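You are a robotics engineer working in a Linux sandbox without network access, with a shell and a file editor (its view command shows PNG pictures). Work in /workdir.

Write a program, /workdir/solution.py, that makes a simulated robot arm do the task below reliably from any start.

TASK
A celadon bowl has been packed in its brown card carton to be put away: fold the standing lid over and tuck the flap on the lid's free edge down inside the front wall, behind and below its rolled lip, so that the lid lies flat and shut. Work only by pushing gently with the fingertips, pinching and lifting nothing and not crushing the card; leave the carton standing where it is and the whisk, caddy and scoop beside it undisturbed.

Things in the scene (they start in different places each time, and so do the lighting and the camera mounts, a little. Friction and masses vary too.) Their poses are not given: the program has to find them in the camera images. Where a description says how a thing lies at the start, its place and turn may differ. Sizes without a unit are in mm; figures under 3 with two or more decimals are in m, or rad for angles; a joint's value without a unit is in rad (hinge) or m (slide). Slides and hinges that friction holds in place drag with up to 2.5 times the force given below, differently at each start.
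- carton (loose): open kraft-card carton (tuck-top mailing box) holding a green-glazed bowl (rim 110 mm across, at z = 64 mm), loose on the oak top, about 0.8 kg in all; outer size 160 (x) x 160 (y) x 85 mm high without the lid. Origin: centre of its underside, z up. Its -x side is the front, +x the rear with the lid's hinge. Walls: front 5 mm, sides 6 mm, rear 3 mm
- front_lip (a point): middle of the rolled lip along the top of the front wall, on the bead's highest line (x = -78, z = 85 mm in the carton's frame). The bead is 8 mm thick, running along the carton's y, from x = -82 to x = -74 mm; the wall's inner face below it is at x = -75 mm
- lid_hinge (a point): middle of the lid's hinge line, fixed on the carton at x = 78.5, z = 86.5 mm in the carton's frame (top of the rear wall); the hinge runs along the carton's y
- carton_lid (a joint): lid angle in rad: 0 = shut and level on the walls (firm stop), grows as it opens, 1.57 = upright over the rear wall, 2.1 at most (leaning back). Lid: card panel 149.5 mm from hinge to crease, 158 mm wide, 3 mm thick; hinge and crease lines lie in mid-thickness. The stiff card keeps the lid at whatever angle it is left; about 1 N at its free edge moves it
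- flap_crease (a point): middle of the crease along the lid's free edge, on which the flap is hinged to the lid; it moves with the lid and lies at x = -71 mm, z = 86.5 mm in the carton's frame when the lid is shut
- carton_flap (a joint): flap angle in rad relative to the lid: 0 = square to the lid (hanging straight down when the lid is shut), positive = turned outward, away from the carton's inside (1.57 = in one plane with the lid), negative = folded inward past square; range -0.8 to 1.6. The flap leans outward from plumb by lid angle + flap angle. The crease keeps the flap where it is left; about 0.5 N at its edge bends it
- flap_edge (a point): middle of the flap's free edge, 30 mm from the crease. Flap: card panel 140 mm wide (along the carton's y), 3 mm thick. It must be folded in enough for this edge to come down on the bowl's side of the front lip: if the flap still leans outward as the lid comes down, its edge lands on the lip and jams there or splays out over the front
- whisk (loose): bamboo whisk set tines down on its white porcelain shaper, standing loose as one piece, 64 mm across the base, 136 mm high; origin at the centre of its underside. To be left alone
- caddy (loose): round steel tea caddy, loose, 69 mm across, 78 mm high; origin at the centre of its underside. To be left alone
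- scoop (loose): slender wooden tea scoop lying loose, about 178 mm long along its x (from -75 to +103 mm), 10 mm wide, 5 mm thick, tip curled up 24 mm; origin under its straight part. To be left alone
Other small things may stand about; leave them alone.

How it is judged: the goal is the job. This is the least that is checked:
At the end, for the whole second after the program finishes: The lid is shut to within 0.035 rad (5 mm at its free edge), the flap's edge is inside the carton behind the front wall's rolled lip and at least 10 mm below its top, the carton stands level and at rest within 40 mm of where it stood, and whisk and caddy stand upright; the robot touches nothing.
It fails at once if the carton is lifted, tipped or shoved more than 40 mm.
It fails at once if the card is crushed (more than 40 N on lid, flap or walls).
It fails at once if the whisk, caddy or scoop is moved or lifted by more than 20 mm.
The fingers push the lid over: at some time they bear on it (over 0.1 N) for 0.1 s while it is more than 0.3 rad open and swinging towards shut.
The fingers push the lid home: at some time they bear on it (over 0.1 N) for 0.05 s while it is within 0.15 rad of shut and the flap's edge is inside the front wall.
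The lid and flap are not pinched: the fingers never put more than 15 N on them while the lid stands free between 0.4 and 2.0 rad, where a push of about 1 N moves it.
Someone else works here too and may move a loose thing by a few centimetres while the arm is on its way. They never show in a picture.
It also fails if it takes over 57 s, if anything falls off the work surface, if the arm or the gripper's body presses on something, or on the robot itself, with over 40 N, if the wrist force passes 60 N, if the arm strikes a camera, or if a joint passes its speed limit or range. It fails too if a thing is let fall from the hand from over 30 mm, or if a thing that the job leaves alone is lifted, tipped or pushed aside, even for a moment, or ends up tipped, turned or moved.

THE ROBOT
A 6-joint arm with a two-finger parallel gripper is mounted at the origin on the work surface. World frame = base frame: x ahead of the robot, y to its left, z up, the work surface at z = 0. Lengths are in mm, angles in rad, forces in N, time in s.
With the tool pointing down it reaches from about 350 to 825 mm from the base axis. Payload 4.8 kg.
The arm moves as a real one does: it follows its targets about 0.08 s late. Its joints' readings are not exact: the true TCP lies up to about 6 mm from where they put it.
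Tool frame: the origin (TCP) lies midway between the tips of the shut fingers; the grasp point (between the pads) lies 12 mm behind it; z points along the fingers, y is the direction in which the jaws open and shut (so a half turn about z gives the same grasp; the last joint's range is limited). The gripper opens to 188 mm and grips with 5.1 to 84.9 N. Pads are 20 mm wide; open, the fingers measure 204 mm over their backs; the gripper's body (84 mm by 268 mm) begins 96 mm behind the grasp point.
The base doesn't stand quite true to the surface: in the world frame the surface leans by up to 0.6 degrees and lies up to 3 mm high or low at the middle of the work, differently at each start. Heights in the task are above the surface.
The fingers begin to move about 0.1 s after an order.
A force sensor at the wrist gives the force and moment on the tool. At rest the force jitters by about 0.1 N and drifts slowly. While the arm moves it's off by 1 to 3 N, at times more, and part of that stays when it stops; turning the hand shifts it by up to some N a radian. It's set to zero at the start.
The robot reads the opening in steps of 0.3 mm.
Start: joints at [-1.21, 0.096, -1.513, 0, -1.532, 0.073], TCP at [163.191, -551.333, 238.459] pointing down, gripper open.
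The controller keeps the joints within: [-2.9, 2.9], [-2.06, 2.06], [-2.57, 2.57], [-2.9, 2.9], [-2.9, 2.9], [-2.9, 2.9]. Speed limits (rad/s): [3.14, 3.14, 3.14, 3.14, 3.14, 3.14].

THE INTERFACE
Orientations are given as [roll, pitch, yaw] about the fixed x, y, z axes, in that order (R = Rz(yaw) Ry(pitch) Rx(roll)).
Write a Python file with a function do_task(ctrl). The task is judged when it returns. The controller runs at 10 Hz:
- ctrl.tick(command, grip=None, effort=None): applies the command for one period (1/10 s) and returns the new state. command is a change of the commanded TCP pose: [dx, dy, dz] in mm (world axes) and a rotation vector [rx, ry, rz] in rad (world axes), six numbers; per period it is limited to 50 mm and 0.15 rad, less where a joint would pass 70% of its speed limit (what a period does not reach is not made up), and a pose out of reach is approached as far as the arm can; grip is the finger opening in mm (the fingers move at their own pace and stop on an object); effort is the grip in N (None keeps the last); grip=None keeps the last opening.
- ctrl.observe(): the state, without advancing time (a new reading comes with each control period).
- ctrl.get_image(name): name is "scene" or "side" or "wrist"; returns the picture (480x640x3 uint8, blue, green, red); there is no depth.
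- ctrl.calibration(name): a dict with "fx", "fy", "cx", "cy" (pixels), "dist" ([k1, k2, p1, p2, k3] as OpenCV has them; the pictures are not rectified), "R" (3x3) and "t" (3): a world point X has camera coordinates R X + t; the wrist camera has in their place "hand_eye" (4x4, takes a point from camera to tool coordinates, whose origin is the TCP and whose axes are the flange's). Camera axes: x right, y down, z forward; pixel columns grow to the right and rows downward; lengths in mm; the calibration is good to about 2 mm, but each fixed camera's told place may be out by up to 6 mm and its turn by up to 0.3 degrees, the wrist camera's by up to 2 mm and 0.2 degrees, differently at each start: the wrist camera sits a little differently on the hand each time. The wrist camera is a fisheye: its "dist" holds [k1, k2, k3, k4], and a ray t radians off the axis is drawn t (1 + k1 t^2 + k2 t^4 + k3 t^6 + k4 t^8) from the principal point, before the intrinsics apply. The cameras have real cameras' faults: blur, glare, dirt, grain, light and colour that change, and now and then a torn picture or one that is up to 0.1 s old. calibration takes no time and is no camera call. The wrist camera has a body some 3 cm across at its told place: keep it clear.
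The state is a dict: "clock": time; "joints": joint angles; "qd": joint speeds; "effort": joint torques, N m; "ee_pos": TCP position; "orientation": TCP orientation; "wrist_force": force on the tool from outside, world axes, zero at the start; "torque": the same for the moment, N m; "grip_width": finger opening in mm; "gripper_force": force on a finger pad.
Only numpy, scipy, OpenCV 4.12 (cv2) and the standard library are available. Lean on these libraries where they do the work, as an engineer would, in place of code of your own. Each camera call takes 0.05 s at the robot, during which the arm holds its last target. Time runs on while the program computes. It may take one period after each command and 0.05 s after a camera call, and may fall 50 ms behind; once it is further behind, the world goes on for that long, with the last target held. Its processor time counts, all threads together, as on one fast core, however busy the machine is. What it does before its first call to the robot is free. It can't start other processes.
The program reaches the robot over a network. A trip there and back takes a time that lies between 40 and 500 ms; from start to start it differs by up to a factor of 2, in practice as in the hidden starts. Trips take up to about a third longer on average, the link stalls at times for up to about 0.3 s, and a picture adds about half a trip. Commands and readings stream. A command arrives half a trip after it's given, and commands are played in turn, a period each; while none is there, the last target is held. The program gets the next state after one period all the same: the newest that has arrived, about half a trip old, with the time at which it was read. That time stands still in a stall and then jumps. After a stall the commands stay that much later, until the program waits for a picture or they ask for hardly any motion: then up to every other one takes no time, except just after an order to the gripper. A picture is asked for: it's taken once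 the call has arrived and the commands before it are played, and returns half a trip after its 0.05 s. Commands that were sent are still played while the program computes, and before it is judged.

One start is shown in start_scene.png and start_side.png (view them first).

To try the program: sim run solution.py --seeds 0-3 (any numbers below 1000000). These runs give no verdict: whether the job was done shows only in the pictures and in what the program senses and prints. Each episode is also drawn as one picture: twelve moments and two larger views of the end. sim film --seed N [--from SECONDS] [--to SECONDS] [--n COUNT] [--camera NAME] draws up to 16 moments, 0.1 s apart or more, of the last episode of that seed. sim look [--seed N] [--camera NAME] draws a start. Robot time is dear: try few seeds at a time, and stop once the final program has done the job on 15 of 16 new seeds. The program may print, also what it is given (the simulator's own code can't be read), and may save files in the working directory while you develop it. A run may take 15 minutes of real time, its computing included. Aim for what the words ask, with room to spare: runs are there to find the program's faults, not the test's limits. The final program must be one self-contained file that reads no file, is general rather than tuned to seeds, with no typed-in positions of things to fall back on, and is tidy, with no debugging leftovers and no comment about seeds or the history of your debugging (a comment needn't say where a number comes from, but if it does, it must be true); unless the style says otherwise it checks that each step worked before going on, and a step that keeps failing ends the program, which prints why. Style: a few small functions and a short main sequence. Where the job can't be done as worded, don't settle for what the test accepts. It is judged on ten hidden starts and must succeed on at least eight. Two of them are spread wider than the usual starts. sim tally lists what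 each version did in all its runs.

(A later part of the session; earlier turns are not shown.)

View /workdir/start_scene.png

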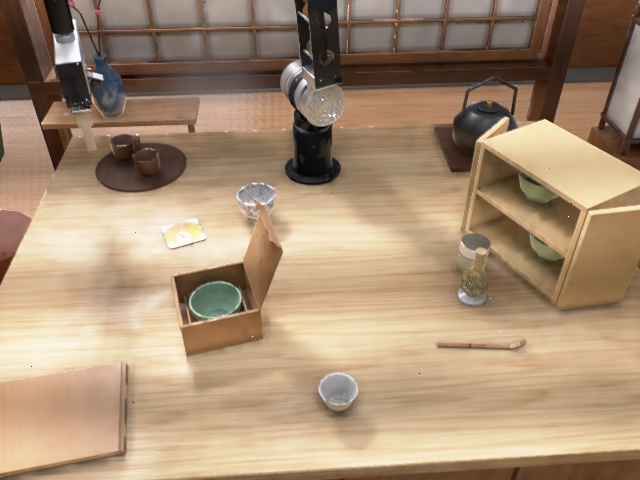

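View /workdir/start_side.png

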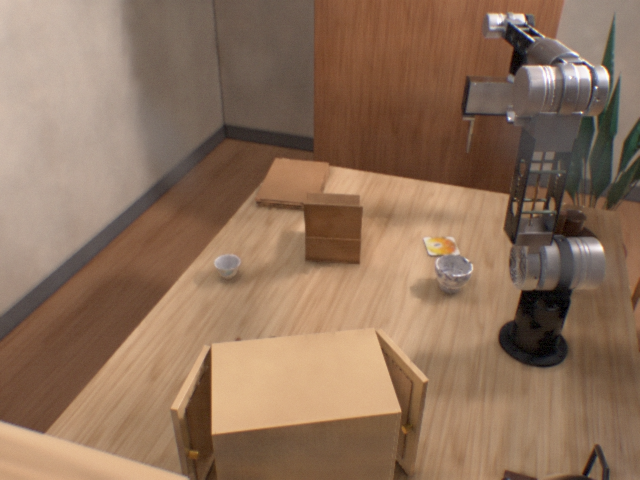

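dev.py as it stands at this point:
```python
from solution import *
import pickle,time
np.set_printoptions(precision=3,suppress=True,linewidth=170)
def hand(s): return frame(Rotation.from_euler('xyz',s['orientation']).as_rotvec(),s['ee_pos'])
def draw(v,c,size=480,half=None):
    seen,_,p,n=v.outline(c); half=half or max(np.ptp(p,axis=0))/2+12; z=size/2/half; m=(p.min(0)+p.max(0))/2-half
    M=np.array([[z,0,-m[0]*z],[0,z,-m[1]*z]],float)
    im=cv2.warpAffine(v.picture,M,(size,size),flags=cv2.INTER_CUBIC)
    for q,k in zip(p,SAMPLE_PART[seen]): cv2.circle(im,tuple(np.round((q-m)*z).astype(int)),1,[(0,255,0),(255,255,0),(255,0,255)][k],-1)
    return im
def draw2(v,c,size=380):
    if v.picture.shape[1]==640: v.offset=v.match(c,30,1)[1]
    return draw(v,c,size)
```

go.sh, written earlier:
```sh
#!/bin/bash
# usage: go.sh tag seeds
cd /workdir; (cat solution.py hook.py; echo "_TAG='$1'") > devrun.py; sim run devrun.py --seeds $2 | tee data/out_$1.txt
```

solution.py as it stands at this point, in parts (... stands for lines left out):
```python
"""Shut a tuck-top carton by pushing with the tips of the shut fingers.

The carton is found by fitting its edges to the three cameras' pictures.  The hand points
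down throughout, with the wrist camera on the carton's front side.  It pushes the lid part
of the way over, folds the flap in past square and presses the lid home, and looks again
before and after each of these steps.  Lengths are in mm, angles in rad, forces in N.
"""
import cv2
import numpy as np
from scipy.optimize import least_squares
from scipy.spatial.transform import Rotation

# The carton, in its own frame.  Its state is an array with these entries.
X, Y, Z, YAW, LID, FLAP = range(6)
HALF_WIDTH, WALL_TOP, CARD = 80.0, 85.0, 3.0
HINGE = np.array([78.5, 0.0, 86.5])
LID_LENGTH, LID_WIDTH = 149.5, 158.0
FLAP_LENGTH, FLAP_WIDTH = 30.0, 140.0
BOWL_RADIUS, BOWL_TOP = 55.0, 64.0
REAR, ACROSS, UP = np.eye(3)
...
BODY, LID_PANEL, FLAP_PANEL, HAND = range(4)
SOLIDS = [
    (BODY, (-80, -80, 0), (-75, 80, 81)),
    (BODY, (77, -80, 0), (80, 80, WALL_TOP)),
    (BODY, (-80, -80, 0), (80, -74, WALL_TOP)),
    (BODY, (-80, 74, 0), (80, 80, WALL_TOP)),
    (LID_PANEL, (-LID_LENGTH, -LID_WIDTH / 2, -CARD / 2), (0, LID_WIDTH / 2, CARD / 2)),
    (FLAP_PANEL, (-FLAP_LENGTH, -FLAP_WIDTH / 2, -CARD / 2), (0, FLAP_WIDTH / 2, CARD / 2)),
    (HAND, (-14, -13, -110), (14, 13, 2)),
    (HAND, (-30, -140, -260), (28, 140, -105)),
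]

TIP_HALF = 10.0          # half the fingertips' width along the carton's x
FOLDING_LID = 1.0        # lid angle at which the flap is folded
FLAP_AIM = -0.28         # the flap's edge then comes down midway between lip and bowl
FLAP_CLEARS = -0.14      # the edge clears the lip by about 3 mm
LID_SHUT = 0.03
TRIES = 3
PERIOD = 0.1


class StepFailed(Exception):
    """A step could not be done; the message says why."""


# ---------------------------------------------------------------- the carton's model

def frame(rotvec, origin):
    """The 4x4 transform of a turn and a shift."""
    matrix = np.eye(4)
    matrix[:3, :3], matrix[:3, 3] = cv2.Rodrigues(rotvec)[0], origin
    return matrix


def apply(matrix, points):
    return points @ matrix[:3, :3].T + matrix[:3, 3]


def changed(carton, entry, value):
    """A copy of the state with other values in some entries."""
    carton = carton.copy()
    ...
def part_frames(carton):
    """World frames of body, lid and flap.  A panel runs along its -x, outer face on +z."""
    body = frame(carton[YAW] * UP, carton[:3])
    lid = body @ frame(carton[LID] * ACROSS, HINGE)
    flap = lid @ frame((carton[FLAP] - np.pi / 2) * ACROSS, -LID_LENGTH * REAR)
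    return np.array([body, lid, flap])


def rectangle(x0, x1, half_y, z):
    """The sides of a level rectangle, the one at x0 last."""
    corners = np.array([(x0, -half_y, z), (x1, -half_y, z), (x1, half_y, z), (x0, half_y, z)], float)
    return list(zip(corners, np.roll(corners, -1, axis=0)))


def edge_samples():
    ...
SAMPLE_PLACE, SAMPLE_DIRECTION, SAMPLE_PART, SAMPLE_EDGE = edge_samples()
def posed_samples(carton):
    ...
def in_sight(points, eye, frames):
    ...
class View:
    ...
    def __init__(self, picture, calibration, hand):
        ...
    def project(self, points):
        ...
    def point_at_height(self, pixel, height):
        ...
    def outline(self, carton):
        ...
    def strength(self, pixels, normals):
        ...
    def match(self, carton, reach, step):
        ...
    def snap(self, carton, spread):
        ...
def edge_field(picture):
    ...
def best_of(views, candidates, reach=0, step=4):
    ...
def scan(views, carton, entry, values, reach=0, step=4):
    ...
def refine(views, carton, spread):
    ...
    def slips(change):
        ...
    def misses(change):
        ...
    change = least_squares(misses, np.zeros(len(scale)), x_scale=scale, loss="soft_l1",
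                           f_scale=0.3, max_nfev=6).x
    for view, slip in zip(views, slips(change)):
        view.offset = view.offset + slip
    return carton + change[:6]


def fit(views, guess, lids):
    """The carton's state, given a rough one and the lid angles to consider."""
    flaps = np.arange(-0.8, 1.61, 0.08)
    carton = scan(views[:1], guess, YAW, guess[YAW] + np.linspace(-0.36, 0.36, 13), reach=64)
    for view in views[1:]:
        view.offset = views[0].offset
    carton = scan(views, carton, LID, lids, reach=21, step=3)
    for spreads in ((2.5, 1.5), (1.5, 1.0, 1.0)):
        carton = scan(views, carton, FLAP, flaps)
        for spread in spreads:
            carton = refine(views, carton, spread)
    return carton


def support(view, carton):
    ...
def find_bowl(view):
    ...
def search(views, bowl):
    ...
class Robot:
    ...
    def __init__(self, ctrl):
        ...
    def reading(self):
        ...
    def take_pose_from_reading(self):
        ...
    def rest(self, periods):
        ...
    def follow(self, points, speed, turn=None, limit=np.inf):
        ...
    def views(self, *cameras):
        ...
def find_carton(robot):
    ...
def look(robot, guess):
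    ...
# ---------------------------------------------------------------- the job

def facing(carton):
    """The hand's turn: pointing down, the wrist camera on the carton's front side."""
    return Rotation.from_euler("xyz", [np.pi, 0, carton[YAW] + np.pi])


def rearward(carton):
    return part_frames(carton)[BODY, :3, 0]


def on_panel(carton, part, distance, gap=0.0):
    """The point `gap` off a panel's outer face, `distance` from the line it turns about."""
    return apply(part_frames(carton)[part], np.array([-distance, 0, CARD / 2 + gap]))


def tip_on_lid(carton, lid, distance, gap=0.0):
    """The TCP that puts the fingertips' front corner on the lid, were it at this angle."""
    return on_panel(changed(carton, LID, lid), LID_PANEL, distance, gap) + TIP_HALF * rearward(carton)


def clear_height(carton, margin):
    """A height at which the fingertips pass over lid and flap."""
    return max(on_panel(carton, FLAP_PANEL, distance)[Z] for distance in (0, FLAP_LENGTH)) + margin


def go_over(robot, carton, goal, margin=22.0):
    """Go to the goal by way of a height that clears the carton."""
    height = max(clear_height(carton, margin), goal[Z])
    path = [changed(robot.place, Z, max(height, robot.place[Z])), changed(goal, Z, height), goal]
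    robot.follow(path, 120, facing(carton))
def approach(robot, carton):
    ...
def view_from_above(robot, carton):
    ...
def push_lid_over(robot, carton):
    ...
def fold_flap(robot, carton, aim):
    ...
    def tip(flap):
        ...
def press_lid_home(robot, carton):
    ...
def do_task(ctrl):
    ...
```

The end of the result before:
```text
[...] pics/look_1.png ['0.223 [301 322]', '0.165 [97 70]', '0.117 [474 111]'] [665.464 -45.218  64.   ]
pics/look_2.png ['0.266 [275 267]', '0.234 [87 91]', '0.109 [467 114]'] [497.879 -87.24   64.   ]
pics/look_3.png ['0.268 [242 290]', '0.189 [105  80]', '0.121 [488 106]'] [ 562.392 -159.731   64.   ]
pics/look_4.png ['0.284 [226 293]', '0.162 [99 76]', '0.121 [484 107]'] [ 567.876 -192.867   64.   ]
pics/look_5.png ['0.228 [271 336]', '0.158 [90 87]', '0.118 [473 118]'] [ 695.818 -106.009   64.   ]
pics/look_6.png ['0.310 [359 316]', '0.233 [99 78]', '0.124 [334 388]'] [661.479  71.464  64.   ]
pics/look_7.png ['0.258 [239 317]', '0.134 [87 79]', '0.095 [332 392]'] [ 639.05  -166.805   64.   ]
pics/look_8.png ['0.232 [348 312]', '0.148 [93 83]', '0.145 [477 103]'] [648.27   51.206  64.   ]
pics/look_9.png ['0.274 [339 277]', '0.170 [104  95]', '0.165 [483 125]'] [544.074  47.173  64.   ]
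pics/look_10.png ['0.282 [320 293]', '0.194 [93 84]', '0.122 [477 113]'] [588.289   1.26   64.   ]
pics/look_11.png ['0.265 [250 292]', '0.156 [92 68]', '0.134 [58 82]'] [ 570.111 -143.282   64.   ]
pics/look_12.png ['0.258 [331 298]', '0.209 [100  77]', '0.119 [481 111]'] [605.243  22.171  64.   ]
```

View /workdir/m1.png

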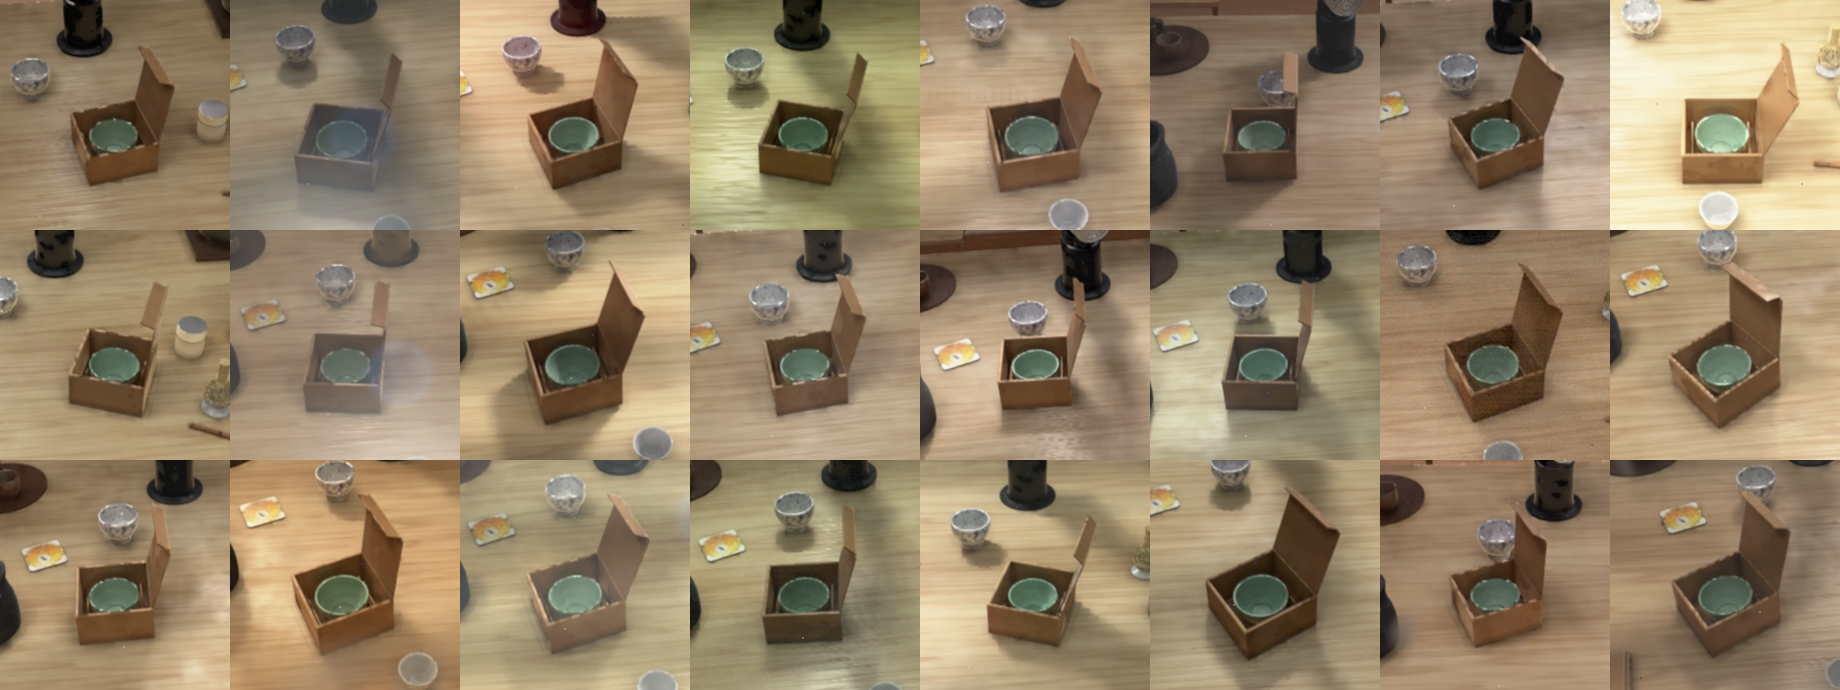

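```bash
cd /workdir; python3 - <<'E'
s=open('solution.py').read()
head=s[:s.index("def fit(views")]
head=head.replace('''TIP_HALF = 10.0          # half the fingertips' width along the carton's x
FOLDING_LID = 1.0        # lid angle at which the flap is folded
FLAP_AIM = -0.28         # the flap's edge then comes down midway between lip and bowl
FLAP_CLEARS = -0.14      # the edge clears the lip by about 3 mm
LID_SHUT = 0.03
TRIES = 3
PERIOD = 0.1
''','''PERIOD = 0.1
TIP_HALF = 10.0          # half the fingertips' width along the carton's x
REACH = 795.0            # keeps the elbow bent at the heights used here
TWIST_LIMIT = 2.7        # keeps the last joint inside its range
PUSH_LIMIT = 9.0         # a push stops when the force has risen by this much
SEATING_FORCE = 4.5      # the rise in force that tells that the lid is on its stop

FOLDING_LID = 1.0        # lid angle at which the flap is folded
FLAP_AIM = -0.28         # the flap's edge then comes down about midway between lip and bowl
FLAP_CLEARS = -0.14      # the flap's edge then clears the lip by about 3 mm
LID_AT_LIP = 0.14        # below this lid angle a hanging flap's edge is past the lip
LID_SHUT = 0.025

GOOD_SUPPORT = 0.5       # least share of a fitted outline that must lie on edges
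TRIES = 3
LAST_START = 46.0        # s; a step begun later might not end in time
''').replace("import cv2\nimport numpy as np\n","from collections import Counter\n\nimport cv2\nimport numpy as np\n")
head=head.replace('''def rectangle(''','''def rearward(carton):
    """The carton's +x in the world."""
    return part_frames(carton)[BODY, :3, 0]


def on_panel(carton, part, distance, gap=0.0):
    """The world point `gap` off a panel's outer face, `distance` from the line it turns about."""
    return apply(part_frames(carton)[part], np.array([-distance, 0, CARD / 2 + gap]))


def possible_flaps(lid):
    """Flap angles over the whole range, but for those that would cut through the front wall."""
    flaps = np.arange(-0.8, 1.61, 0.08)
    edge_x = HINGE[X] - LID_LENGTH * np.cos(lid) - FLAP_LENGTH * np.sin(lid + flaps)
    edge_z = HINGE[Z] + LID_LENGTH * np.sin(lid) - FLAP_LENGTH * np.cos(lid + flaps)
    return flaps[(edge_x > -74) | (edge_z > WALL_TOP - 5)]


def rectangle(''')
tail='''def fit(views, guess):
    """The carton's state, given a rough one."""
    carton = scan(views[:1], guess, YAW, guess[YAW] + np.linspace(-0.42, 0.42, 15), reach=72)
    for view in views[1:]:
        view.offset = views[0].offset
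    carton = scan(views, carton, LID, np.append(np.arange(0, 2.11, 0.04), guess[LID]), reach=21, step=3)
    for spreads in ((2.5, 1.5), (1.5, 1.0, 1.0)):
        carton = scan(views, carton, FLAP, possible_flaps(carton[LID]))
        for spread in spreads:
            carton = refine(views, carton, spread)
    return carton


def support(view, carton):
    """The share of the visible outline that lies on edges in the picture."""
    return np.mean(view.snap(carton, 1.0)[3] > 0.25)


def green_spots(view):
    """The three bowl-sized spots within reach that are greenest against their surroundings."""
    blue, green, red = cv2.split(np.log(cv2.GaussianBlur(view.picture, (0, 0), 2) + np.float32(10)))
    hue = green - 0.75 * red - 0.25 * blue
    contrast = cv2.GaussianBlur(hue, (0, 0), 9) - cv2.GaussianBlur(hue, (0, 0), 27)
    rows, columns = np.nonzero(contrast == cv2.dilate(contrast, np.ones((41, 41), np.uint8)))
    spots = [view.point_at_height((columns[k], rows[k]), BOWL_TOP) for k in np.argsort(-contrast[rows, columns])]
    return [spot for spot in spots if 250 < np.hypot(spot[X], spot[Y]) < 850][:3]


def search(views, spots):
    """The rough state of the open carton, at any turn, around one of the spots."""
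    upright = [np.array([spot[X], spot[Y], 0, yaw, 1.8, 0.5])
               for spot in spots for yaw in np.arange(0, 2 * np.pi, 0.07)]
    square = best_of(views[:1], upright, reach=24)
    views[1].offset = views[0].offset
    hinged = [changed(square, [YAW, LID], [square[YAW] + quarter * np.pi / 2 + slant, lid])
              for quarter in range(4) for slant in (-0.06, 0, 0.06) for lid in np.arange(1.2, 2.11, 0.06)]
    carton = scan(views, best_of(views, hinged, reach=20), FLAP, np.arange(-0.4, 1.61, 0.1))
    return refine(views, carton, 2.5)


# ---------------------------------------------------------------- the robot

def wrapped(angle):
    return (angle + np.pi) % (2 * np.pi) - np.pi


class Robot:
    """The arm and its cameras.  `place` and `angles` (roll, pitch, yaw) are the commanded TCP pose."""

    def __init__(self, ctrl):
        self.ctrl = ctrl
        self.state = ctrl.tick(np.zeros(6), grip=0, effort=10)
        self.place = np.array(self.state["ee_pos"], float)
        self.angles = np.array(self.state["orientation"], float)
        self.angles[0] %= 2 * np.pi

    @property
    def force(self):
        return np.array(self.state["wrist_force"], float)

    def command(self, place, angles):
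        turn = Rotation.from_euler("xyz", angles) * Rotation.from_euler("xyz", self.angles).inv()
        self.state = self.ctrl.tick(np.append(place - self.place, turn.as_rotvec()))
        self.place, self.angles = place, angles

    def rest(self, periods):
        for _ in range(periods):
            self.command(self.place, self.angles)

    def realign(self, slack):
        """At rest, take the reading for the commanded pose if they differ by more than `slack`."""
        if np.linalg.norm(self.state["ee_pos"] - self.place) > slack:
            self.rest(4)
            self.place = np.array(self.state["ee_pos"], float)
            self.angles = self.angles + wrapped(self.state["orientation"] - self.angles)

    def follow(self, points, speed, yaw=None, limit=np.inf):
        """Move smoothly through the points at a mean speed, turning to point down at `yaw` if given.

        Returns False if the force rose by more than `limit`, which stops the move.
        """
        points = np.array(points)
        points[:, :2] *= np.minimum(1, REACH / np.linalg.norm(points[:, :2], axis=1, keepdims=True))
        path = np.vstack([self.place, points])
        lengths = np.append(0, np.cumsum(np.linalg.norm(np.diff(path, axis=0), axis=1)))
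        start, swing, unloaded = self.angles, np.zeros(3), self.force
        if yaw is not None:
            bearing = np.arctan2(path[-1, Y], path[-1, X])
            swing = [np.pi, 0, bearing + np.clip(wrapped(yaw - bearing), -TWIST_LIMIT, TWIST_LIMIT)] - start
        duration = max(lengths[-1] / speed, np.linalg.norm(swing) / 0.6) + 0.3
        for phase in np.linspace(0, np.pi, round(duration / PERIOD) + 1)[1:]:
            share = (1 - np.cos(phase)) / 2
            place = np.array([np.interp(share * lengths[-1], lengths, column) for column in path.T])
            self.command(place, start + share * swing)
            if np.linalg.norm(self.force - unloaded) > limit:
                return False
        return True

    def view(self, camera):
        picture = self.ctrl.get_image(camera)
        self.state = self.ctrl.observe()
        hand = frame(Rotation.from_euler("xyz", self.state["orientation"]).as_rotvec(), self.state["ee_pos"])
        return View(picture, self.ctrl.calibration(camera), hand)


def find_carton(robot):
    """The carton's rough state, from the fixed cameras."""
    for _ in range(TRIES):
        views = [robot.view("scene"), robot.view("side")]
        spots = green_spots(views[0])
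        if spots:
            carton = search(views, spots)
            if max(support(view, carton) for view in views) > GOOD_SUPPORT:
                return carton
    raise StepFailed("no open carton with a green bowl is in sight")


def look(robot, expected):
    """The carton's state as the hand has it.  An unexpected pose or lid angle must be seen twice."""
    robot.rest(3)
    for _ in range(TRIES + 2):
        side, scene, wrist = (robot.view(camera) for camera in ("side", "scene", "wrist"))
        carton = fit([wrist, scene, side], expected)
        if support(wrist, carton) > GOOD_SUPPORT:
            if np.all(abs(carton - expected)[:FLAP] < [5, 5, 5, 0.05, 0.1]):
                robot.realign(slack=3)
                return carton
            expected = carton
    raise StepFailed("the wrist camera cannot make out the carton")


def clear_height(carton):
    """A height at which the fingertips pass over lid and flap."""
    return max(on_panel(carton, FLAP_PANEL, distance)[Z] for distance in (0, FLAP_LENGTH)) + 22


def go_over(robot, carton, goal):
    """Go to the goal by way of a height that clears the carton."""
    height = max(clear_height(carton), goal[Z])
    path = [changed(robot.place, Z, max(height, robot.place[Z])), changed(goal, Z, height), goal]
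    if not robot.follow(path, 120, carton[YAW] + np.pi, limit=2 * PUSH_LIMIT):
        raise StepFailed("the hand met something on its way")


def push(robot, path, speed, way_back=None):
    """Push gently along the path and back off if told which way.  False if something resisted."""
    robot.rest(3)
    arrived = robot.follow(path, speed, limit=PUSH_LIMIT)
    robot.rest(3 if arrived else 0)
    if way_back is not None:
        robot.follow([robot.place + way_back], 50)
    return arrived


def look_from_above(robot, carton):
    """Lift the fingertips clear and look, with the wrist camera just in front of the crease."""
    goal = on_panel(carton, LID_PANEL, LID_LENGTH) + 48 * rearward(carton)
    go_over(robot, carton, changed(goal, Z, max(clear_height(carton), 2 * WALL_TOP)))
    return look(robot, carton)


def tip_on_lid(carton, lid, distance, gap=0.0):
    """The TCP that puts the fingertips' front corner on the lid, were it at this angle."""
    return on_panel(changed(carton, LID, lid), LID_PANEL, distance, gap) + TIP_HALF * rearward(carton)


def tip_on_flap(carton, flap):
    """The TCP that puts the fingertips' rear corner near the flap's edge, were it at this angle."""
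    return on_panel(changed(carton, FLAP, flap), FLAP_PANEL, FLAP_LENGTH - 8) - TIP_HALF * rearward(carton)


# ---------------------------------------------------------------- the job

def approach(robot, carton):
    """Bring the wrist camera over the carton, the fingertips above the highest the flap can reach."""
    height = HINGE[Z] + LID_LENGTH + FLAP_LENGTH + 35
    robot.follow([changed(robot.place, Z, height)], 150)
    robot.follow([changed(carton[:3] + 140 * rearward(carton), Z, height)], 250, carton[YAW] + np.pi)
    carton = look(robot, carton)
    robot.realign(slack=0.5)
    return carton


def push_lid_over(robot, carton):
    """Swing the lid to the folding angle from behind.

    The fingertips slide a little towards the hinge as they go, so that their friction
    presses the carton onto the table and does not help to tip it.
    """
    go_over(robot, carton, tip_on_lid(carton, carton[LID], 137) + 55 * rearward(carton))
    carton = look(robot, carton)
    arc = [tip_on_lid(carton, *stage) for stage in np.linspace((carton[LID], 137), (FOLDING_LID, 122), 15)]
    robot.follow([arc[0] + 20 * rearward(carton) + 3 * UP], 100, carton[YAW] + np.pi)
    push(robot, arc, 50, way_back=10 * (UP + rearward(carton)))
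    return look_from_above(robot, changed(carton, LID, FOLDING_LID))


def fold_flap_in(robot, carton, aim):
    """Swing the flap in about its crease."""
    level = np.pi / 2 - carton[LID]
    start = np.clip(level, carton[FLAP], carton[FLAP] + 0.35)
    arc = [tip_on_flap(carton, flap) for flap in np.linspace(start, aim, 12)]
    go_over(robot, carton, changed(arc[0], Z, clear_height(carton) - 10))
    push(robot, arc, 22, way_back=8 * (UP - rearward(carton)))
    return look_from_above(robot, changed(carton, FLAP, aim))


def press_lid_home(robot, carton):
    """Swing the lid down until the flap is inside, then feel for the lid's stop."""
    go_over(robot, carton, tip_on_lid(carton, max(carton[LID], 0.07), 130, gap=12))
    arc = [tip_on_lid(carton, *stage) for stage in np.linspace((max(carton[LID], 0.07), 130), (0.07, 126), 15)]
    if push(robot, arc, 45):
        seated, lowest = robot.force[Z] + SEATING_FORCE, tip_on_lid(carton, 0, 126)[Z] - 10
        while robot.force[Z] < seated and robot.place[Z] > lowest:
            robot.command(robot.place - 0.5 * UP, robot.angles)
    robot.follow([robot.place + 7 * UP], 12)
    lid = np.arcsin(np.clip((robot.place[Z] - 7 - tip_on_lid(carton, 0, 126)[Z]) / 126, 0, 1))
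    return look_from_above(robot, changed(carton, LID, lid))


def shut_carton(robot, carton):
    """Take whichever step the carton's state calls for until it is seen to be shut."""
    tries = Counter()

    def begin(step):
        tries[step] += 1
        if tries[step] > TRIES:
            raise StepFailed(f"could not {step} (lid at {carton[LID]:.2f}, flap at {carton[FLAP]:.2f} rad)")
        if robot.state["clock"] > LAST_START:
            raise StepFailed(f"no time is left to {step}")
        return tries[step] - 1

    while True:
        if carton[LID] > FOLDING_LID + 0.2:
            begin("push the lid over")
            carton = push_lid_over(robot, carton)
        elif carton[LID] > LID_AT_LIP and carton[FLAP] > FLAP_CLEARS:
            earlier_tries = begin("fold the flap in")
            carton = fold_flap_in(robot, carton, FLAP_AIM - 0.12 * earlier_tries)
        elif carton[FLAP] > 0.3:
            raise StepFailed("the flap lies over the lip, where pushing cannot tuck it in")
        elif carton[LID] > LID_SHUT:
            begin("press the lid home")
            carton = press_lid_home(robot, carton)
        else:
            return


def do_task(ctrl):
    cv2.setNumThreads(1)
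    robot = Robot(ctrl)
    try:
        shut_carton(robot, approach(robot, find_carton(robot)))
        print("The lid is shut and its flap is inside the front wall.")
    except StepFailed as failure:
        robot.follow([robot.place + 30 * UP], 80)
        print(f"Stopped: {failure}.")
'''
open('solution.py','w').write(head+tail)
E
./go.sh b 0,21,26,28 2>&1 | tail -70
```

```text
seed 0: ran (35.5 s, 4.22 s of it while the program computed)
  peaks (forces smoothed over 0.04 s; joint_speed as a share of its limit): {'wrist_N': 9.69, 'joint_speed': 0.32}
  printed:
    fit t=7.2 [661.763 -57.596  -2.522   1.193   1.895   0.568] [0.892 0.74  0.734]
    fit t=8.2 [661.963 -56.482  -2.7     1.193   1.887   0.597] [0.812 0.751 0.75 ]
    fit t=11.3 [662.056 -57.141  -2.603   1.195   1.886   0.616] [0.786 0.749 0.697]
    fit t=18.2 [661.969 -56.602  -4.423   1.198   1.003   0.621] [0.877 0.705 0.75 ]
    fit t=24.7 [661.796 -56.405  -5.001   1.199   0.998  -0.323] [0.839 0.746 0.764]
    fit t=34.2 [660.912 -56.389  -2.938   1.193   0.014  -0.179] [0.768 0.785 0.897]
    The lid is shut and its flap is inside the front wall.
    data/r_b_043211.pkl
seed 21: ran (33.57 s, 3.48 s of it while the program computed)
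  peaks (forces smoothed over 0.04 s; joint_speed as a share of its limit): {'wrist_N': 8.31, 'joint_speed': 0.33}
  printed:
    fit t=6.6 [579.288 -72.744  -2.445   1.269   1.842   0.632] [0.881 0.801 0.718]
    fit t=9.5 [579.939 -72.671  -3.013   1.275   1.849   0.589] [0.817 0.843 0.662]
    fit t=16.0 [579.746 -72.402  -2.737   1.275   0.994   0.647] [0.832 0.804 0.776]
    fit t=22.4 [579.264 -72.8    -2.16    1.273   0.999  -0.166] [0.852 0.799 0.81 ]
    fit t=32.2 [578.628 -72.832  -4.956   1.272   0.015  -0.025] [0.89  0.837 0.747]
    The lid is shut and its flap is inside the front wall.
    data/r_b_076913.pkl
seed 26: ran (33.51 s, 3.55 s of it while the program computed)
  peaks (forces smoothed over 0.04 s; joint_speed as a share of its limit): {'wrist_N': 7.38, 'joint_speed': 0.3}
  printed:
    fit t=6.1 [475.34  -79.656  -6.779   1.954   1.904   0.418] [0.92  0.905 0.828]
    fit t=9.2 [475.822 -79.885  -5.504   1.961   1.907   0.378] [0.907 0.915 0.825]
    fit t=16.1 [475.614 -78.346  -7.176   1.961   1.005   0.433] [0.884 0.852 0.859]
    fit t=22.4 [475.638 -78.273  -5.892   1.953   0.985  -0.376] [0.881 0.847 0.831]
    fit t=32.2 [473.932 -76.078  -5.268   1.96    0.011  -0.029] [0.738 0.906 0.8  ]
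    The lid is shut and its flap is inside the front wall.
    data/r_b_026878.pkl
seed 28: ran (47.12 s, 4.77 s of it while the program computed)
  peaks (forces smoothed over 0.04 s; joint_speed as a share of its limit): {'wrist_N': 7.55, 'joint_speed': 0.38}
  printed:
    fit t=7.0 [508.805  94.117   1.186   1.213   1.645   0.196] [0.841 0.8   0.639]
    fit t=8.0 [508.88   93.849   0.487   1.211   1.646   0.189] [0.803 0.807 0.604]
    fit t=10.7 [509.354  95.065  -0.339   1.211   1.644   0.181] [0.609 0.8   0.532]
    fit t=16.7 [508.621  94.141  -4.229   1.212   1.003   0.343] [0.872 0.86  0.708]
    fit t=22.9 [508.491  94.02   -4.349   1.212   1.     -0.257] [0.839 0.859 0.743]
    fit t=31.9 [507.704  92.83   -3.719   1.211   0.026  -0.028] [0.689 0.73  0.759]
    fit t=38.9 [507.553  92.68   -3.904   1.21    0.028  -0.027] [0.634 0.745 0.763]
    fit t=45.8 [508.175  94.285  -3.436   1.21    0.018  -0.145] [0.757 0.722 0.759]
    The lid is shut and its flap is inside the front wall.
    data/r_b_059177.pkl
seed 0 drawn, picture: /workdir/pics/film_9_0.png
seed 21 drawn, picture: /workdir/pics/film_9_21.png
seed 26 drawn, picture: /workdir/pics/film_9_26.png
seed 28 drawn, picture: /workdir/pics/film_9_28.png
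4 run
```

```bash
cd /workdir; cat > summ.py <<'E'
from dev import *
import sys,re
fs=re.findall(r'seed (\d+): .*?(data/r_\S+pkl)',''.join(open(f'data/out_{t}.txt').read() for t in sys.argv[1:]),re.S); rows=[]
for seed,f in fs:
    d=pickle.load(open(f,'rb')); V=lambda i:View(d['shots'][i][1],d['cal'][d['shots'][i][0]],hand(d['shots'][i][2]))
    n,_,c=[x for x in d['fits'] if x[2][LID]>.3][-1]; B=np.linalg.inv(part_frames(c)[0])
    z=min(apply(B,s['ee_pos'])[2] for _,s in d['log']); m,_,e=d['fits'][-1]; s0=[x for x in d['fits'] if x[2][LID]>1.2][-1][2]
    print(seed,'start',s0,'coarse off %.0f'%np.linalg.norm((d['fits'][0][1]-s0)[:2]),'flap %.2f lid %.2f touch z %.1f end lid %.3f shift %.1f'%(c[FLAP],c[LID],z,e[LID],np.linalg.norm((e-s0)[:2])))
    rows.append(np.hstack([draw2(V(n-k),c,235) for k in (1,2)]+[draw2(V(m-k),e,235) for k in (1,2)]) if len(fs)>4 else np.hstack([draw2(V(n-k),c) for k in (1,2)]+[draw2(V(m-k),e) for k in (1,2,3)]))
if len(fs)>4:
    if len(rows)%2: rows.append(rows[0]*0)
    rows=[np.hstack(rows[i:i+2]) for i in range(0,len(rows),2)]
cv2.imwrite('m1.png',np.vstack(rows))
E
python3 summ.py b; cp m1.png m2.png; python3 - <<'E'
import sys; sys.path.insert(0,'/workdir')
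from dev import *
d=pickle.load(open('data/r_b_059177.pkl','rb'))
V=lambda i:View(d['shots'][i][1],d['cal'][d['shots'][i][0]],hand(d['shots'][i][2]))
cv2.imwrite('m1.png',np.hstack([np.vstack([draw2(V(n-k),c,470) for k in (1,2)]) for n,g,c in [d['fits'][i] for i in (1,2,3,5)]]))
E
```

View /workdir/m2.png

View /workdir/m1.png

```text
0 start [662.056 -57.141  -2.603   1.195   1.886   0.616] coarse off 11 flap -0.32 lid 1.00 touch z 90.1 end lid 0.014 shift 1.4
21 start [579.939 -72.671  -3.013   1.275   1.849   0.589] coarse off 1 flap -0.17 lid 1.00 touch z 87.4 end lid 0.015 shift 1.3
26 start [475.822 -79.885  -5.504   1.961   1.907   0.378] coarse off 5 flap -0.38 lid 0.99 touch z 88.2 end lid 0.011 shift 4.3
28 start [509.354  95.065  -0.339   1.211   1.644   0.181] coarse off 8 flap -0.26 lid 1.00 touch z 91.1 end lid 0.018 shift 1.4
```

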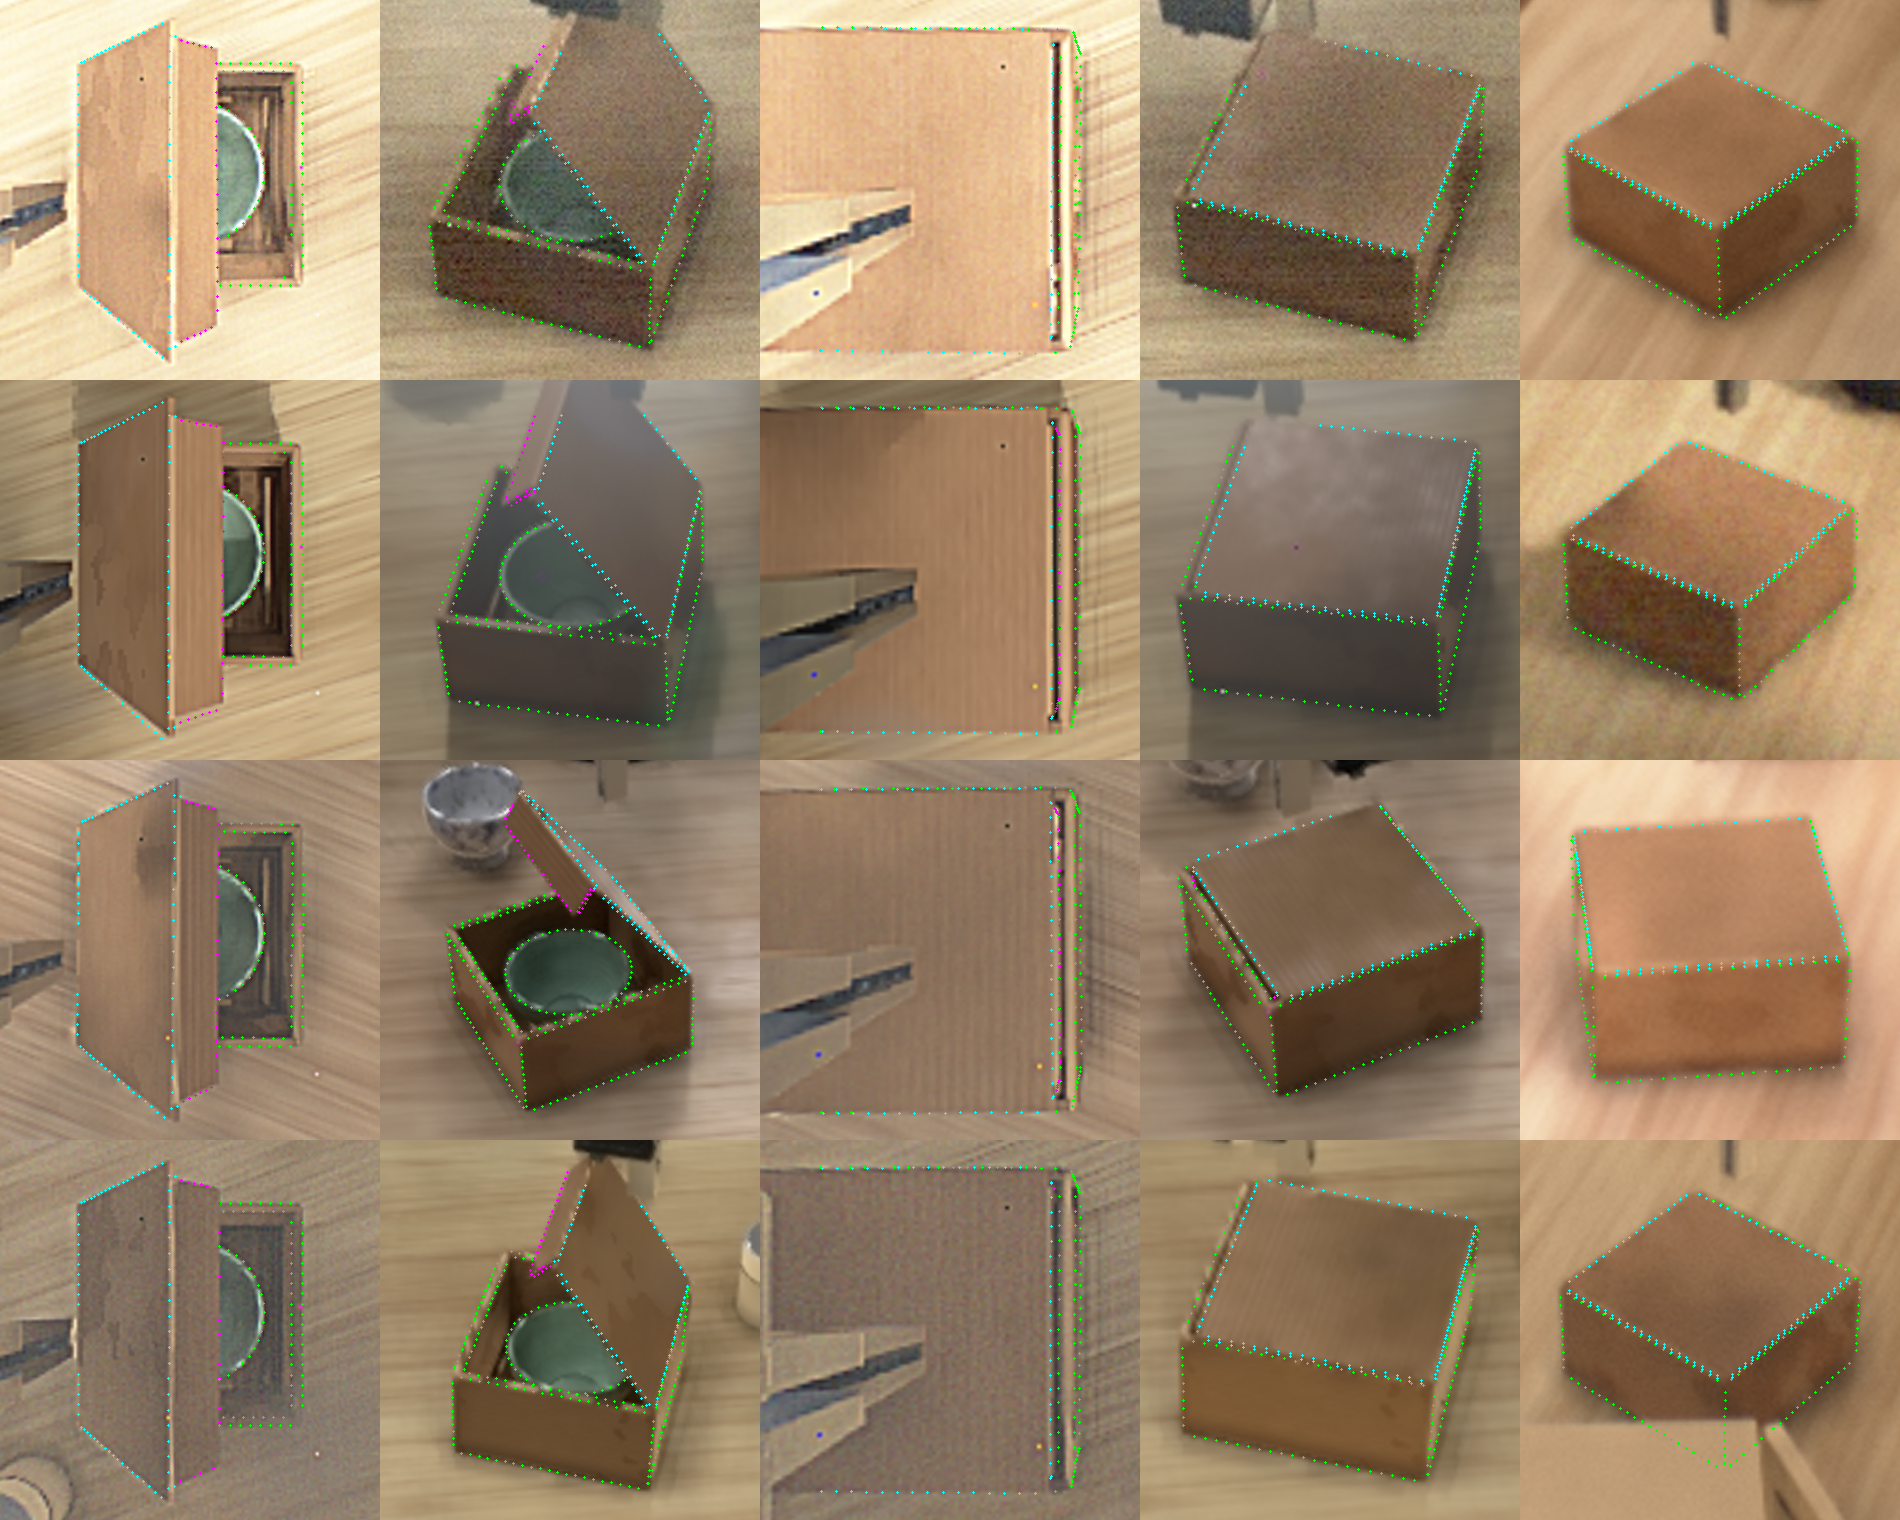

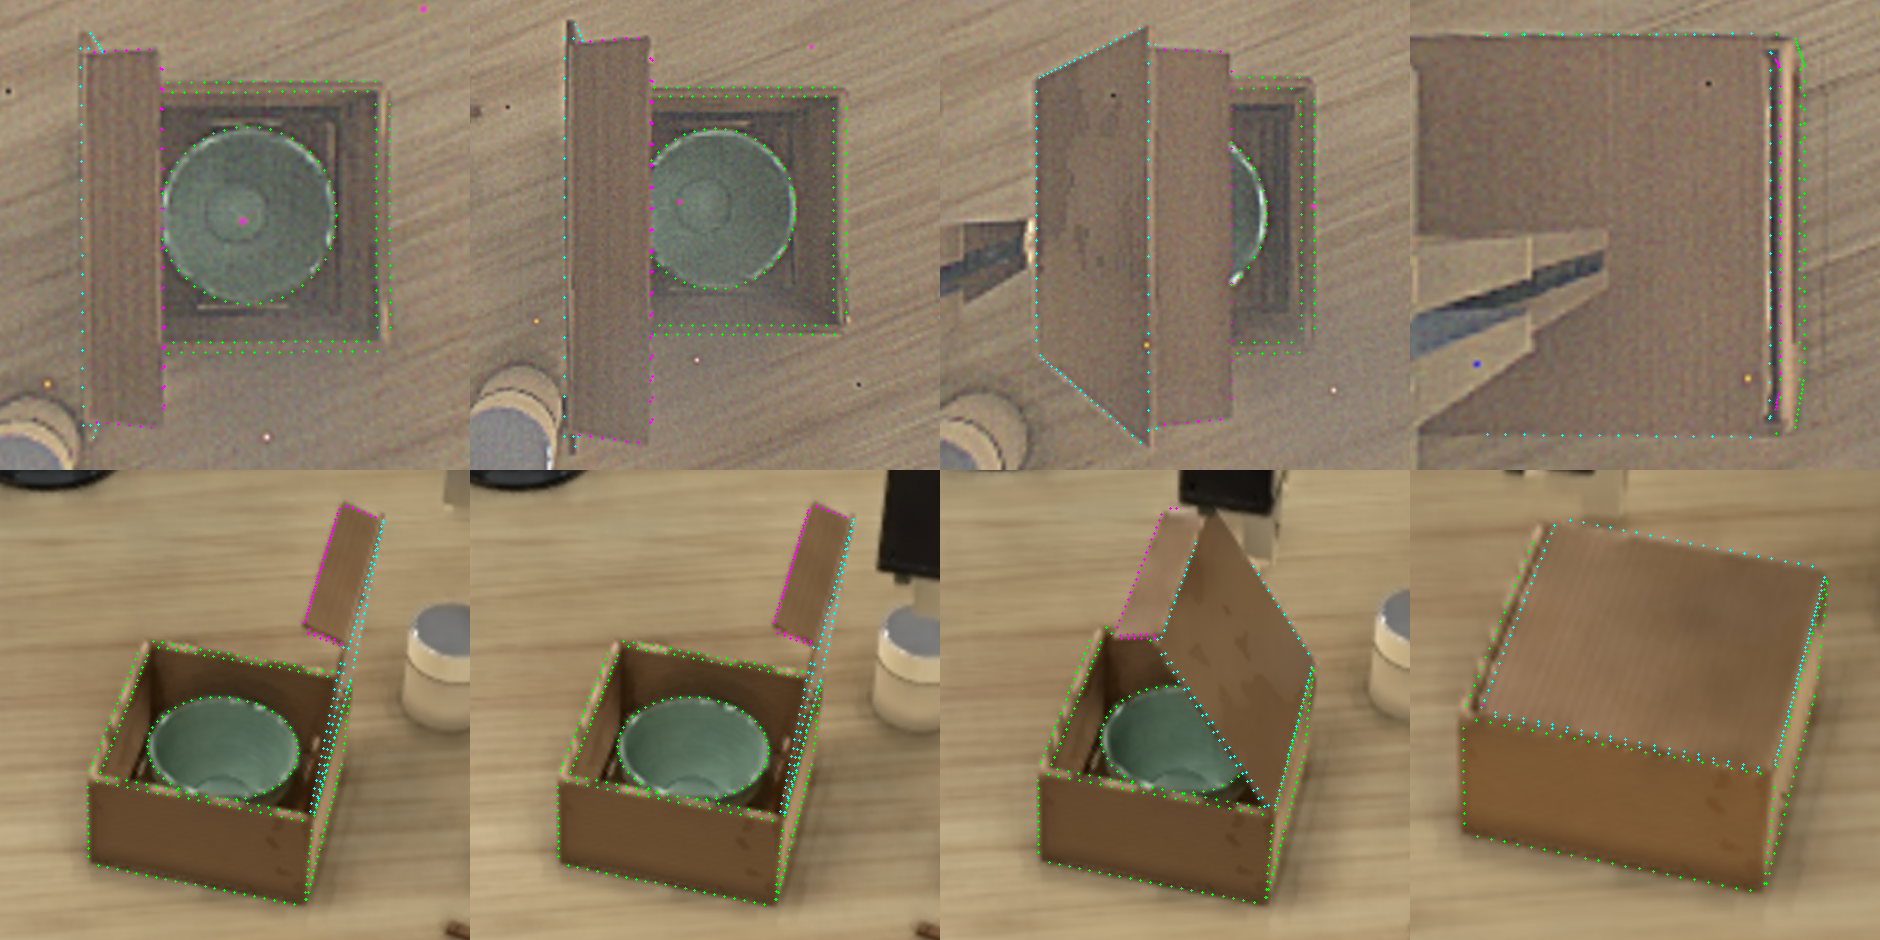

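```bash
cd /workdir; cat > t7.py <<'E'
from dev import *
import glob
from multiprocessing import Pool
cv2.setNumThreads(1)
def job(f):
    rng=np.random.default_rng(0); d=pickle.load(open(f,'rb')); o=[]
    def V(i,deg):
        im=d['shots'][i][1]
        if deg: im=np.clip(im*0.55+80+rng.normal(0,4,im.shape),0,255).astype(np.uint8)
        return View(im,d['cal'][d['shots'][i][0]],hand(d['shots'][i][2]))
    for n,g,c in d['fits'][-5:]:
        for deg in (0,1):
            g2=g+[*rng.uniform(-45,45,2),0,rng.uniform(-.3,.3),rng.uniform(-.2,.2)*(c[LID]>.3),0]
            v=[V(n-k,deg) for k in (1,2,3)]; c2=fit(v,g2)
            o.append('%s lid %.1f deg %d %s sup %.2f wrong-pose sup %.2f'%(f[-10:],c[LID],deg,c2-c,support(v[0],c2),support(v[0],g2)))
    for deg in (0,1):
        v=[V(0,deg),V(1,deg)]; c=search(v,green_spots(v[0])); o.append('search %s %s'%(c-d['fits'][0][2],np.array([support(w,c) for w in v])))
    return '\n'.join(o)
if __name__=='__main__':
    print('\n'.join(Pool(4).map(job,sorted(glob.glob('data/r_b*')))))
    d=pickle.load(open('data/r_b_059177.pkl','rb')); z0=d['fits'][4][2][Z]
    print([(round(float(s['ee_pos'][2]-z0),1),round(float(s['wrist_force'][2]),1)) for c,s in d['log'] if abs(c[2]+.5)<1e-6])
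E
OMP_NUM_THREADS=1 OPENBLAS_NUM_THREADS=1 python3 t7.py
```

```text
026878.pkl lid 1.9 deg 0 [ 0.018 -0.019 -0.082 -0.     0.    -0.   ] sup 0.92 wrong-pose sup 0.13
026878.pkl lid 1.9 deg 1 [-0.034  0.044  0.054 -0.001 -0.    -0.005] sup 0.85 wrong-pose sup 0.05
026878.pkl lid 1.9 deg 0 [ 0.008 -0.037 -0.01   0.001  0.     0.002] sup 0.91 wrong-pose sup 0.19
026878.pkl lid 1.9 deg 1 [-0.182  0.13  -0.793 -0.003 -0.    -0.01 ] sup 0.67 wrong-pose sup 0.05
026878.pkl lid 1.0 deg 0 [-0.008 -0.011  0.004  0.     0.    -0.   ] sup 0.88 wrong-pose sup 0.05
026878.pkl lid 1.0 deg 1 [-0.065  0.094  0.281  0.    -0.002  0.017] sup 0.80 wrong-pose sup 0.00
026878.pkl lid 1.0 deg 0 [-0.401  1.235 -1.318  0.005 -0.008  0.019] sup 0.78 wrong-pose sup 0.19
026878.pkl lid 1.0 deg 1 [-0.203  0.212  0.525  0.001 -0.003  0.005] sup 0.67 wrong-pose sup 0.01
026878.pkl lid 0.0 deg 0 [-0.039 -0.034  0.462 -0.    -0.006  0.004] sup 0.76 wrong-pose sup 0.01
026878.pkl lid 0.0 deg 1 [ 1.385 -3.459  0.728 -0.001 -0.005  0.009] sup 0.60 wrong-pose sup 0.01
search [-0.721  4.699 -2.027  0.005 -0.004 -0.04 ] [0.895 0.784]
search [ 3.496  4.442  2.173  0.003 -0.002 -0.048] [0.792 0.524]
043211.pkl lid 1.9 deg 0 [ 0.109  0.179  0.052  0.001 -0.002  0.003] sup 0.79 wrong-pose sup 0.14
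043211.pkl lid 1.9 deg 1 [-0.    -0.072  0.111  0.001 -0.    -0.001] sup 0.66 wrong-pose sup 0.03
043211.pkl lid 1.9 deg 0 [-0.028 -0.06   0.135  0.001 -0.     0.004] sup 0.81 wrong-pose sup 0.09
043211.pkl lid 1.9 deg 1 [ 0.042  0.094 -0.413 -0.001 -0.001  0.001] sup 0.69 wrong-pose sup 0.10
043211.pkl lid 1.0 deg 0 [-0.001 -0.003 -0.002  0.     0.     0.001] sup 0.88 wrong-pose sup 0.07
043211.pkl lid 1.0 deg 1 [ 0.019 -0.006  0.079 -0.    -0.    -0.013] sup 0.85 wrong-pose sup 0.02
043211.pkl lid 1.0 deg 0 [-0.005 -0.028  0.071 -0.001  0.    -0.002] sup 0.84 wrong-pose sup 0.19
043211.pkl lid 1.0 deg 1 [-0.002  0.016 -0.026 -0.    -0.     0.002] sup 0.78 wrong-pose sup 0.00
043211.pkl lid 0.0 deg 0 [-0.295 -0.494 -0.057  0.01  -0.     0.157] sup 0.78 wrong-pose sup 0.04
043211.pkl lid 0.0 deg 1 [ 2.363  5.912 -0.31   0.003  0.002  0.252] sup 0.61 wrong-pose sup 0.11
search [-10.447  -0.014   4.145  -0.001  -0.002   0.049] [0.74 0.75]
search [-9.519 -0.338  3.932 -0.001 -0.003  0.056] [0.59  0.584]
059177.pkl lid 1.0 deg 0 [ 0.02  -0.003 -0.062 -0.     0.     0.001] sup 0.87 wrong-pose sup 0.02
059177.pkl lid 1.0 deg 1 [17.276  3.703  2.868 -0.24  -0.894 -1.143] sup 0.04 wrong-pose sup 0.00
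059177.pkl lid 1.0 deg 0 [-0.006 -0.003  0.001  0.     0.     0.   ] sup 0.84 wrong-pose sup 0.16
059177.pkl lid 1.0 deg 1 [ 0.     0.078  0.27   0.001 -0.001  0.001] sup 0.63 wrong-pose sup 0.04
059177.pkl lid 0.0 deg 0 [ 1.138  3.101  0.629 -0.    -0.007 -0.03 ] sup 0.85 wrong-pose sup 0.05
059177.pkl lid 0.0 deg 1 [ 2.744  7.107 -1.251 -0.003  0.01  -0.772] sup 0.57 wrong-pose sup 0.00
059177.pkl lid 0.0 deg 0 [ 0.004 -0.009  0.017  0.    -0.    -0.   ] sup 0.63 wrong-pose sup 0.35
059177.pkl lid 0.0 deg 1 [ 0.907  3.291  2.117 -0.001 -0.005 -0.032] sup 0.70 wrong-pose sup 0.02
059177.pkl lid 0.0 deg 0 [ 1.247  3.321 -0.641  0.002  0.007  0.107] sup 0.61 wrong-pose sup 0.00
059177.pkl lid 0.0 deg 1 [ 1.632  3.806 -1.325 -0.003  0.009  0.125] sup 0.53 wrong-pose sup 0.05
search [ 1.557  9.302  0.17  -0.008 -0.012  0.086] [0.79 0.62]
search [ 1.28   9.037 -0.067 -0.005 -0.01   0.077] [0.707 0.564]
076913.pkl lid 1.8 deg 0 [ 0.012  0.042  0.113  0.    -0.001  0.002] sup 0.88 wrong-pose sup 0.11
076913.pkl lid 1.8 deg 1 [ 0.021 -0.096  0.103 -0.001  0.002 -0.009] sup 0.80 wrong-pose sup 0.13
076913.pkl lid 1.8 deg 0 [ 0.009  0.008  0.033  0.     0.    -0.001] sup 0.82 wrong-pose sup 0.09
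076913.pkl lid 1.8 deg 1 [-0.08  -0.017 -0.195 -0.     0.001 -0.006] sup 0.78 wrong-pose sup 0.10
076913.pkl lid 1.0 deg 0 [ 0.029 -0.008 -0.045  0.     0.     0.   ] sup 0.84 wrong-pose sup 0.04
076913.pkl lid 1.0 deg 1 [ 0.524 -0.202 -0.411  0.001 -0.    -0.002] sup 0.77 wrong-pose sup 0.02
076913.pkl lid 1.0 deg 0 [ 0.004 -0.001  0.001 -0.    -0.    -0.   ] sup 0.85 wrong-pose sup 0.19
076913.pkl lid 1.0 deg 1 [-0.036  0.018 -0.328  0.001 -0.     0.005] sup 0.69 wrong-pose sup 0.04
076913.pkl lid 0.0 deg 0 [ 0.955  2.948  0.365 -0.002  0.001 -0.028] sup 0.82 wrong-pose sup 0.04
076913.pkl lid 0.0 deg 1 [-0.069 -0.007 -0.278  0.003 -0.001 -0.   ] sup 0.77 wrong-pose sup 0.07
search [ 0.895  0.905  3.533 -0.003  0.    -0.019] [0.83  0.746]
search [-0.275  0.72   2.603 -0.003  0.003 -0.022] [0.519 0.64 ]
[(96.9, -0.7), (96.8, -0.3), (96.0, -0.6), (95.4, -0.4), (94.9, -0.6), (94.4, -0.3), (93.9, -0.6), (93.5, -0.5), (93.0, -0.5), (92.5, -0.4), (92.0, -0.7), (91.5, -0.0), (91.4, 1.8), (91.3, 4.1), (96.0, -1.2), (96.2, -1.4), (96.2, -1.5), (95.9, -1.5), (95.6, -1.3), (95.4, -1.3), (95.2, -1.2), (95.0, -1.6), (94.8, -1.5), (94.6, -1.3), (94.1, -1.1), (93.0, -1.5), (92.1, -1.3), (91.5, -0.1), (91.4, 2.3), (91.3, 5.0), (95.8, -1.5), (96.0, -1.4), (96.0, -1.4), (95.6, -1.5), (95.4, -1.5), (95.2, -1.4), (95.0, -1.2), (94.8, -1.5), (94.6, -1.0), (94.4, -1.4), (93.9, -1.3), (92.8, -1.2), (91.9, -1.3), (91.5, 0.9), (91.4, 2.9), (91.2, 5.7)]
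```

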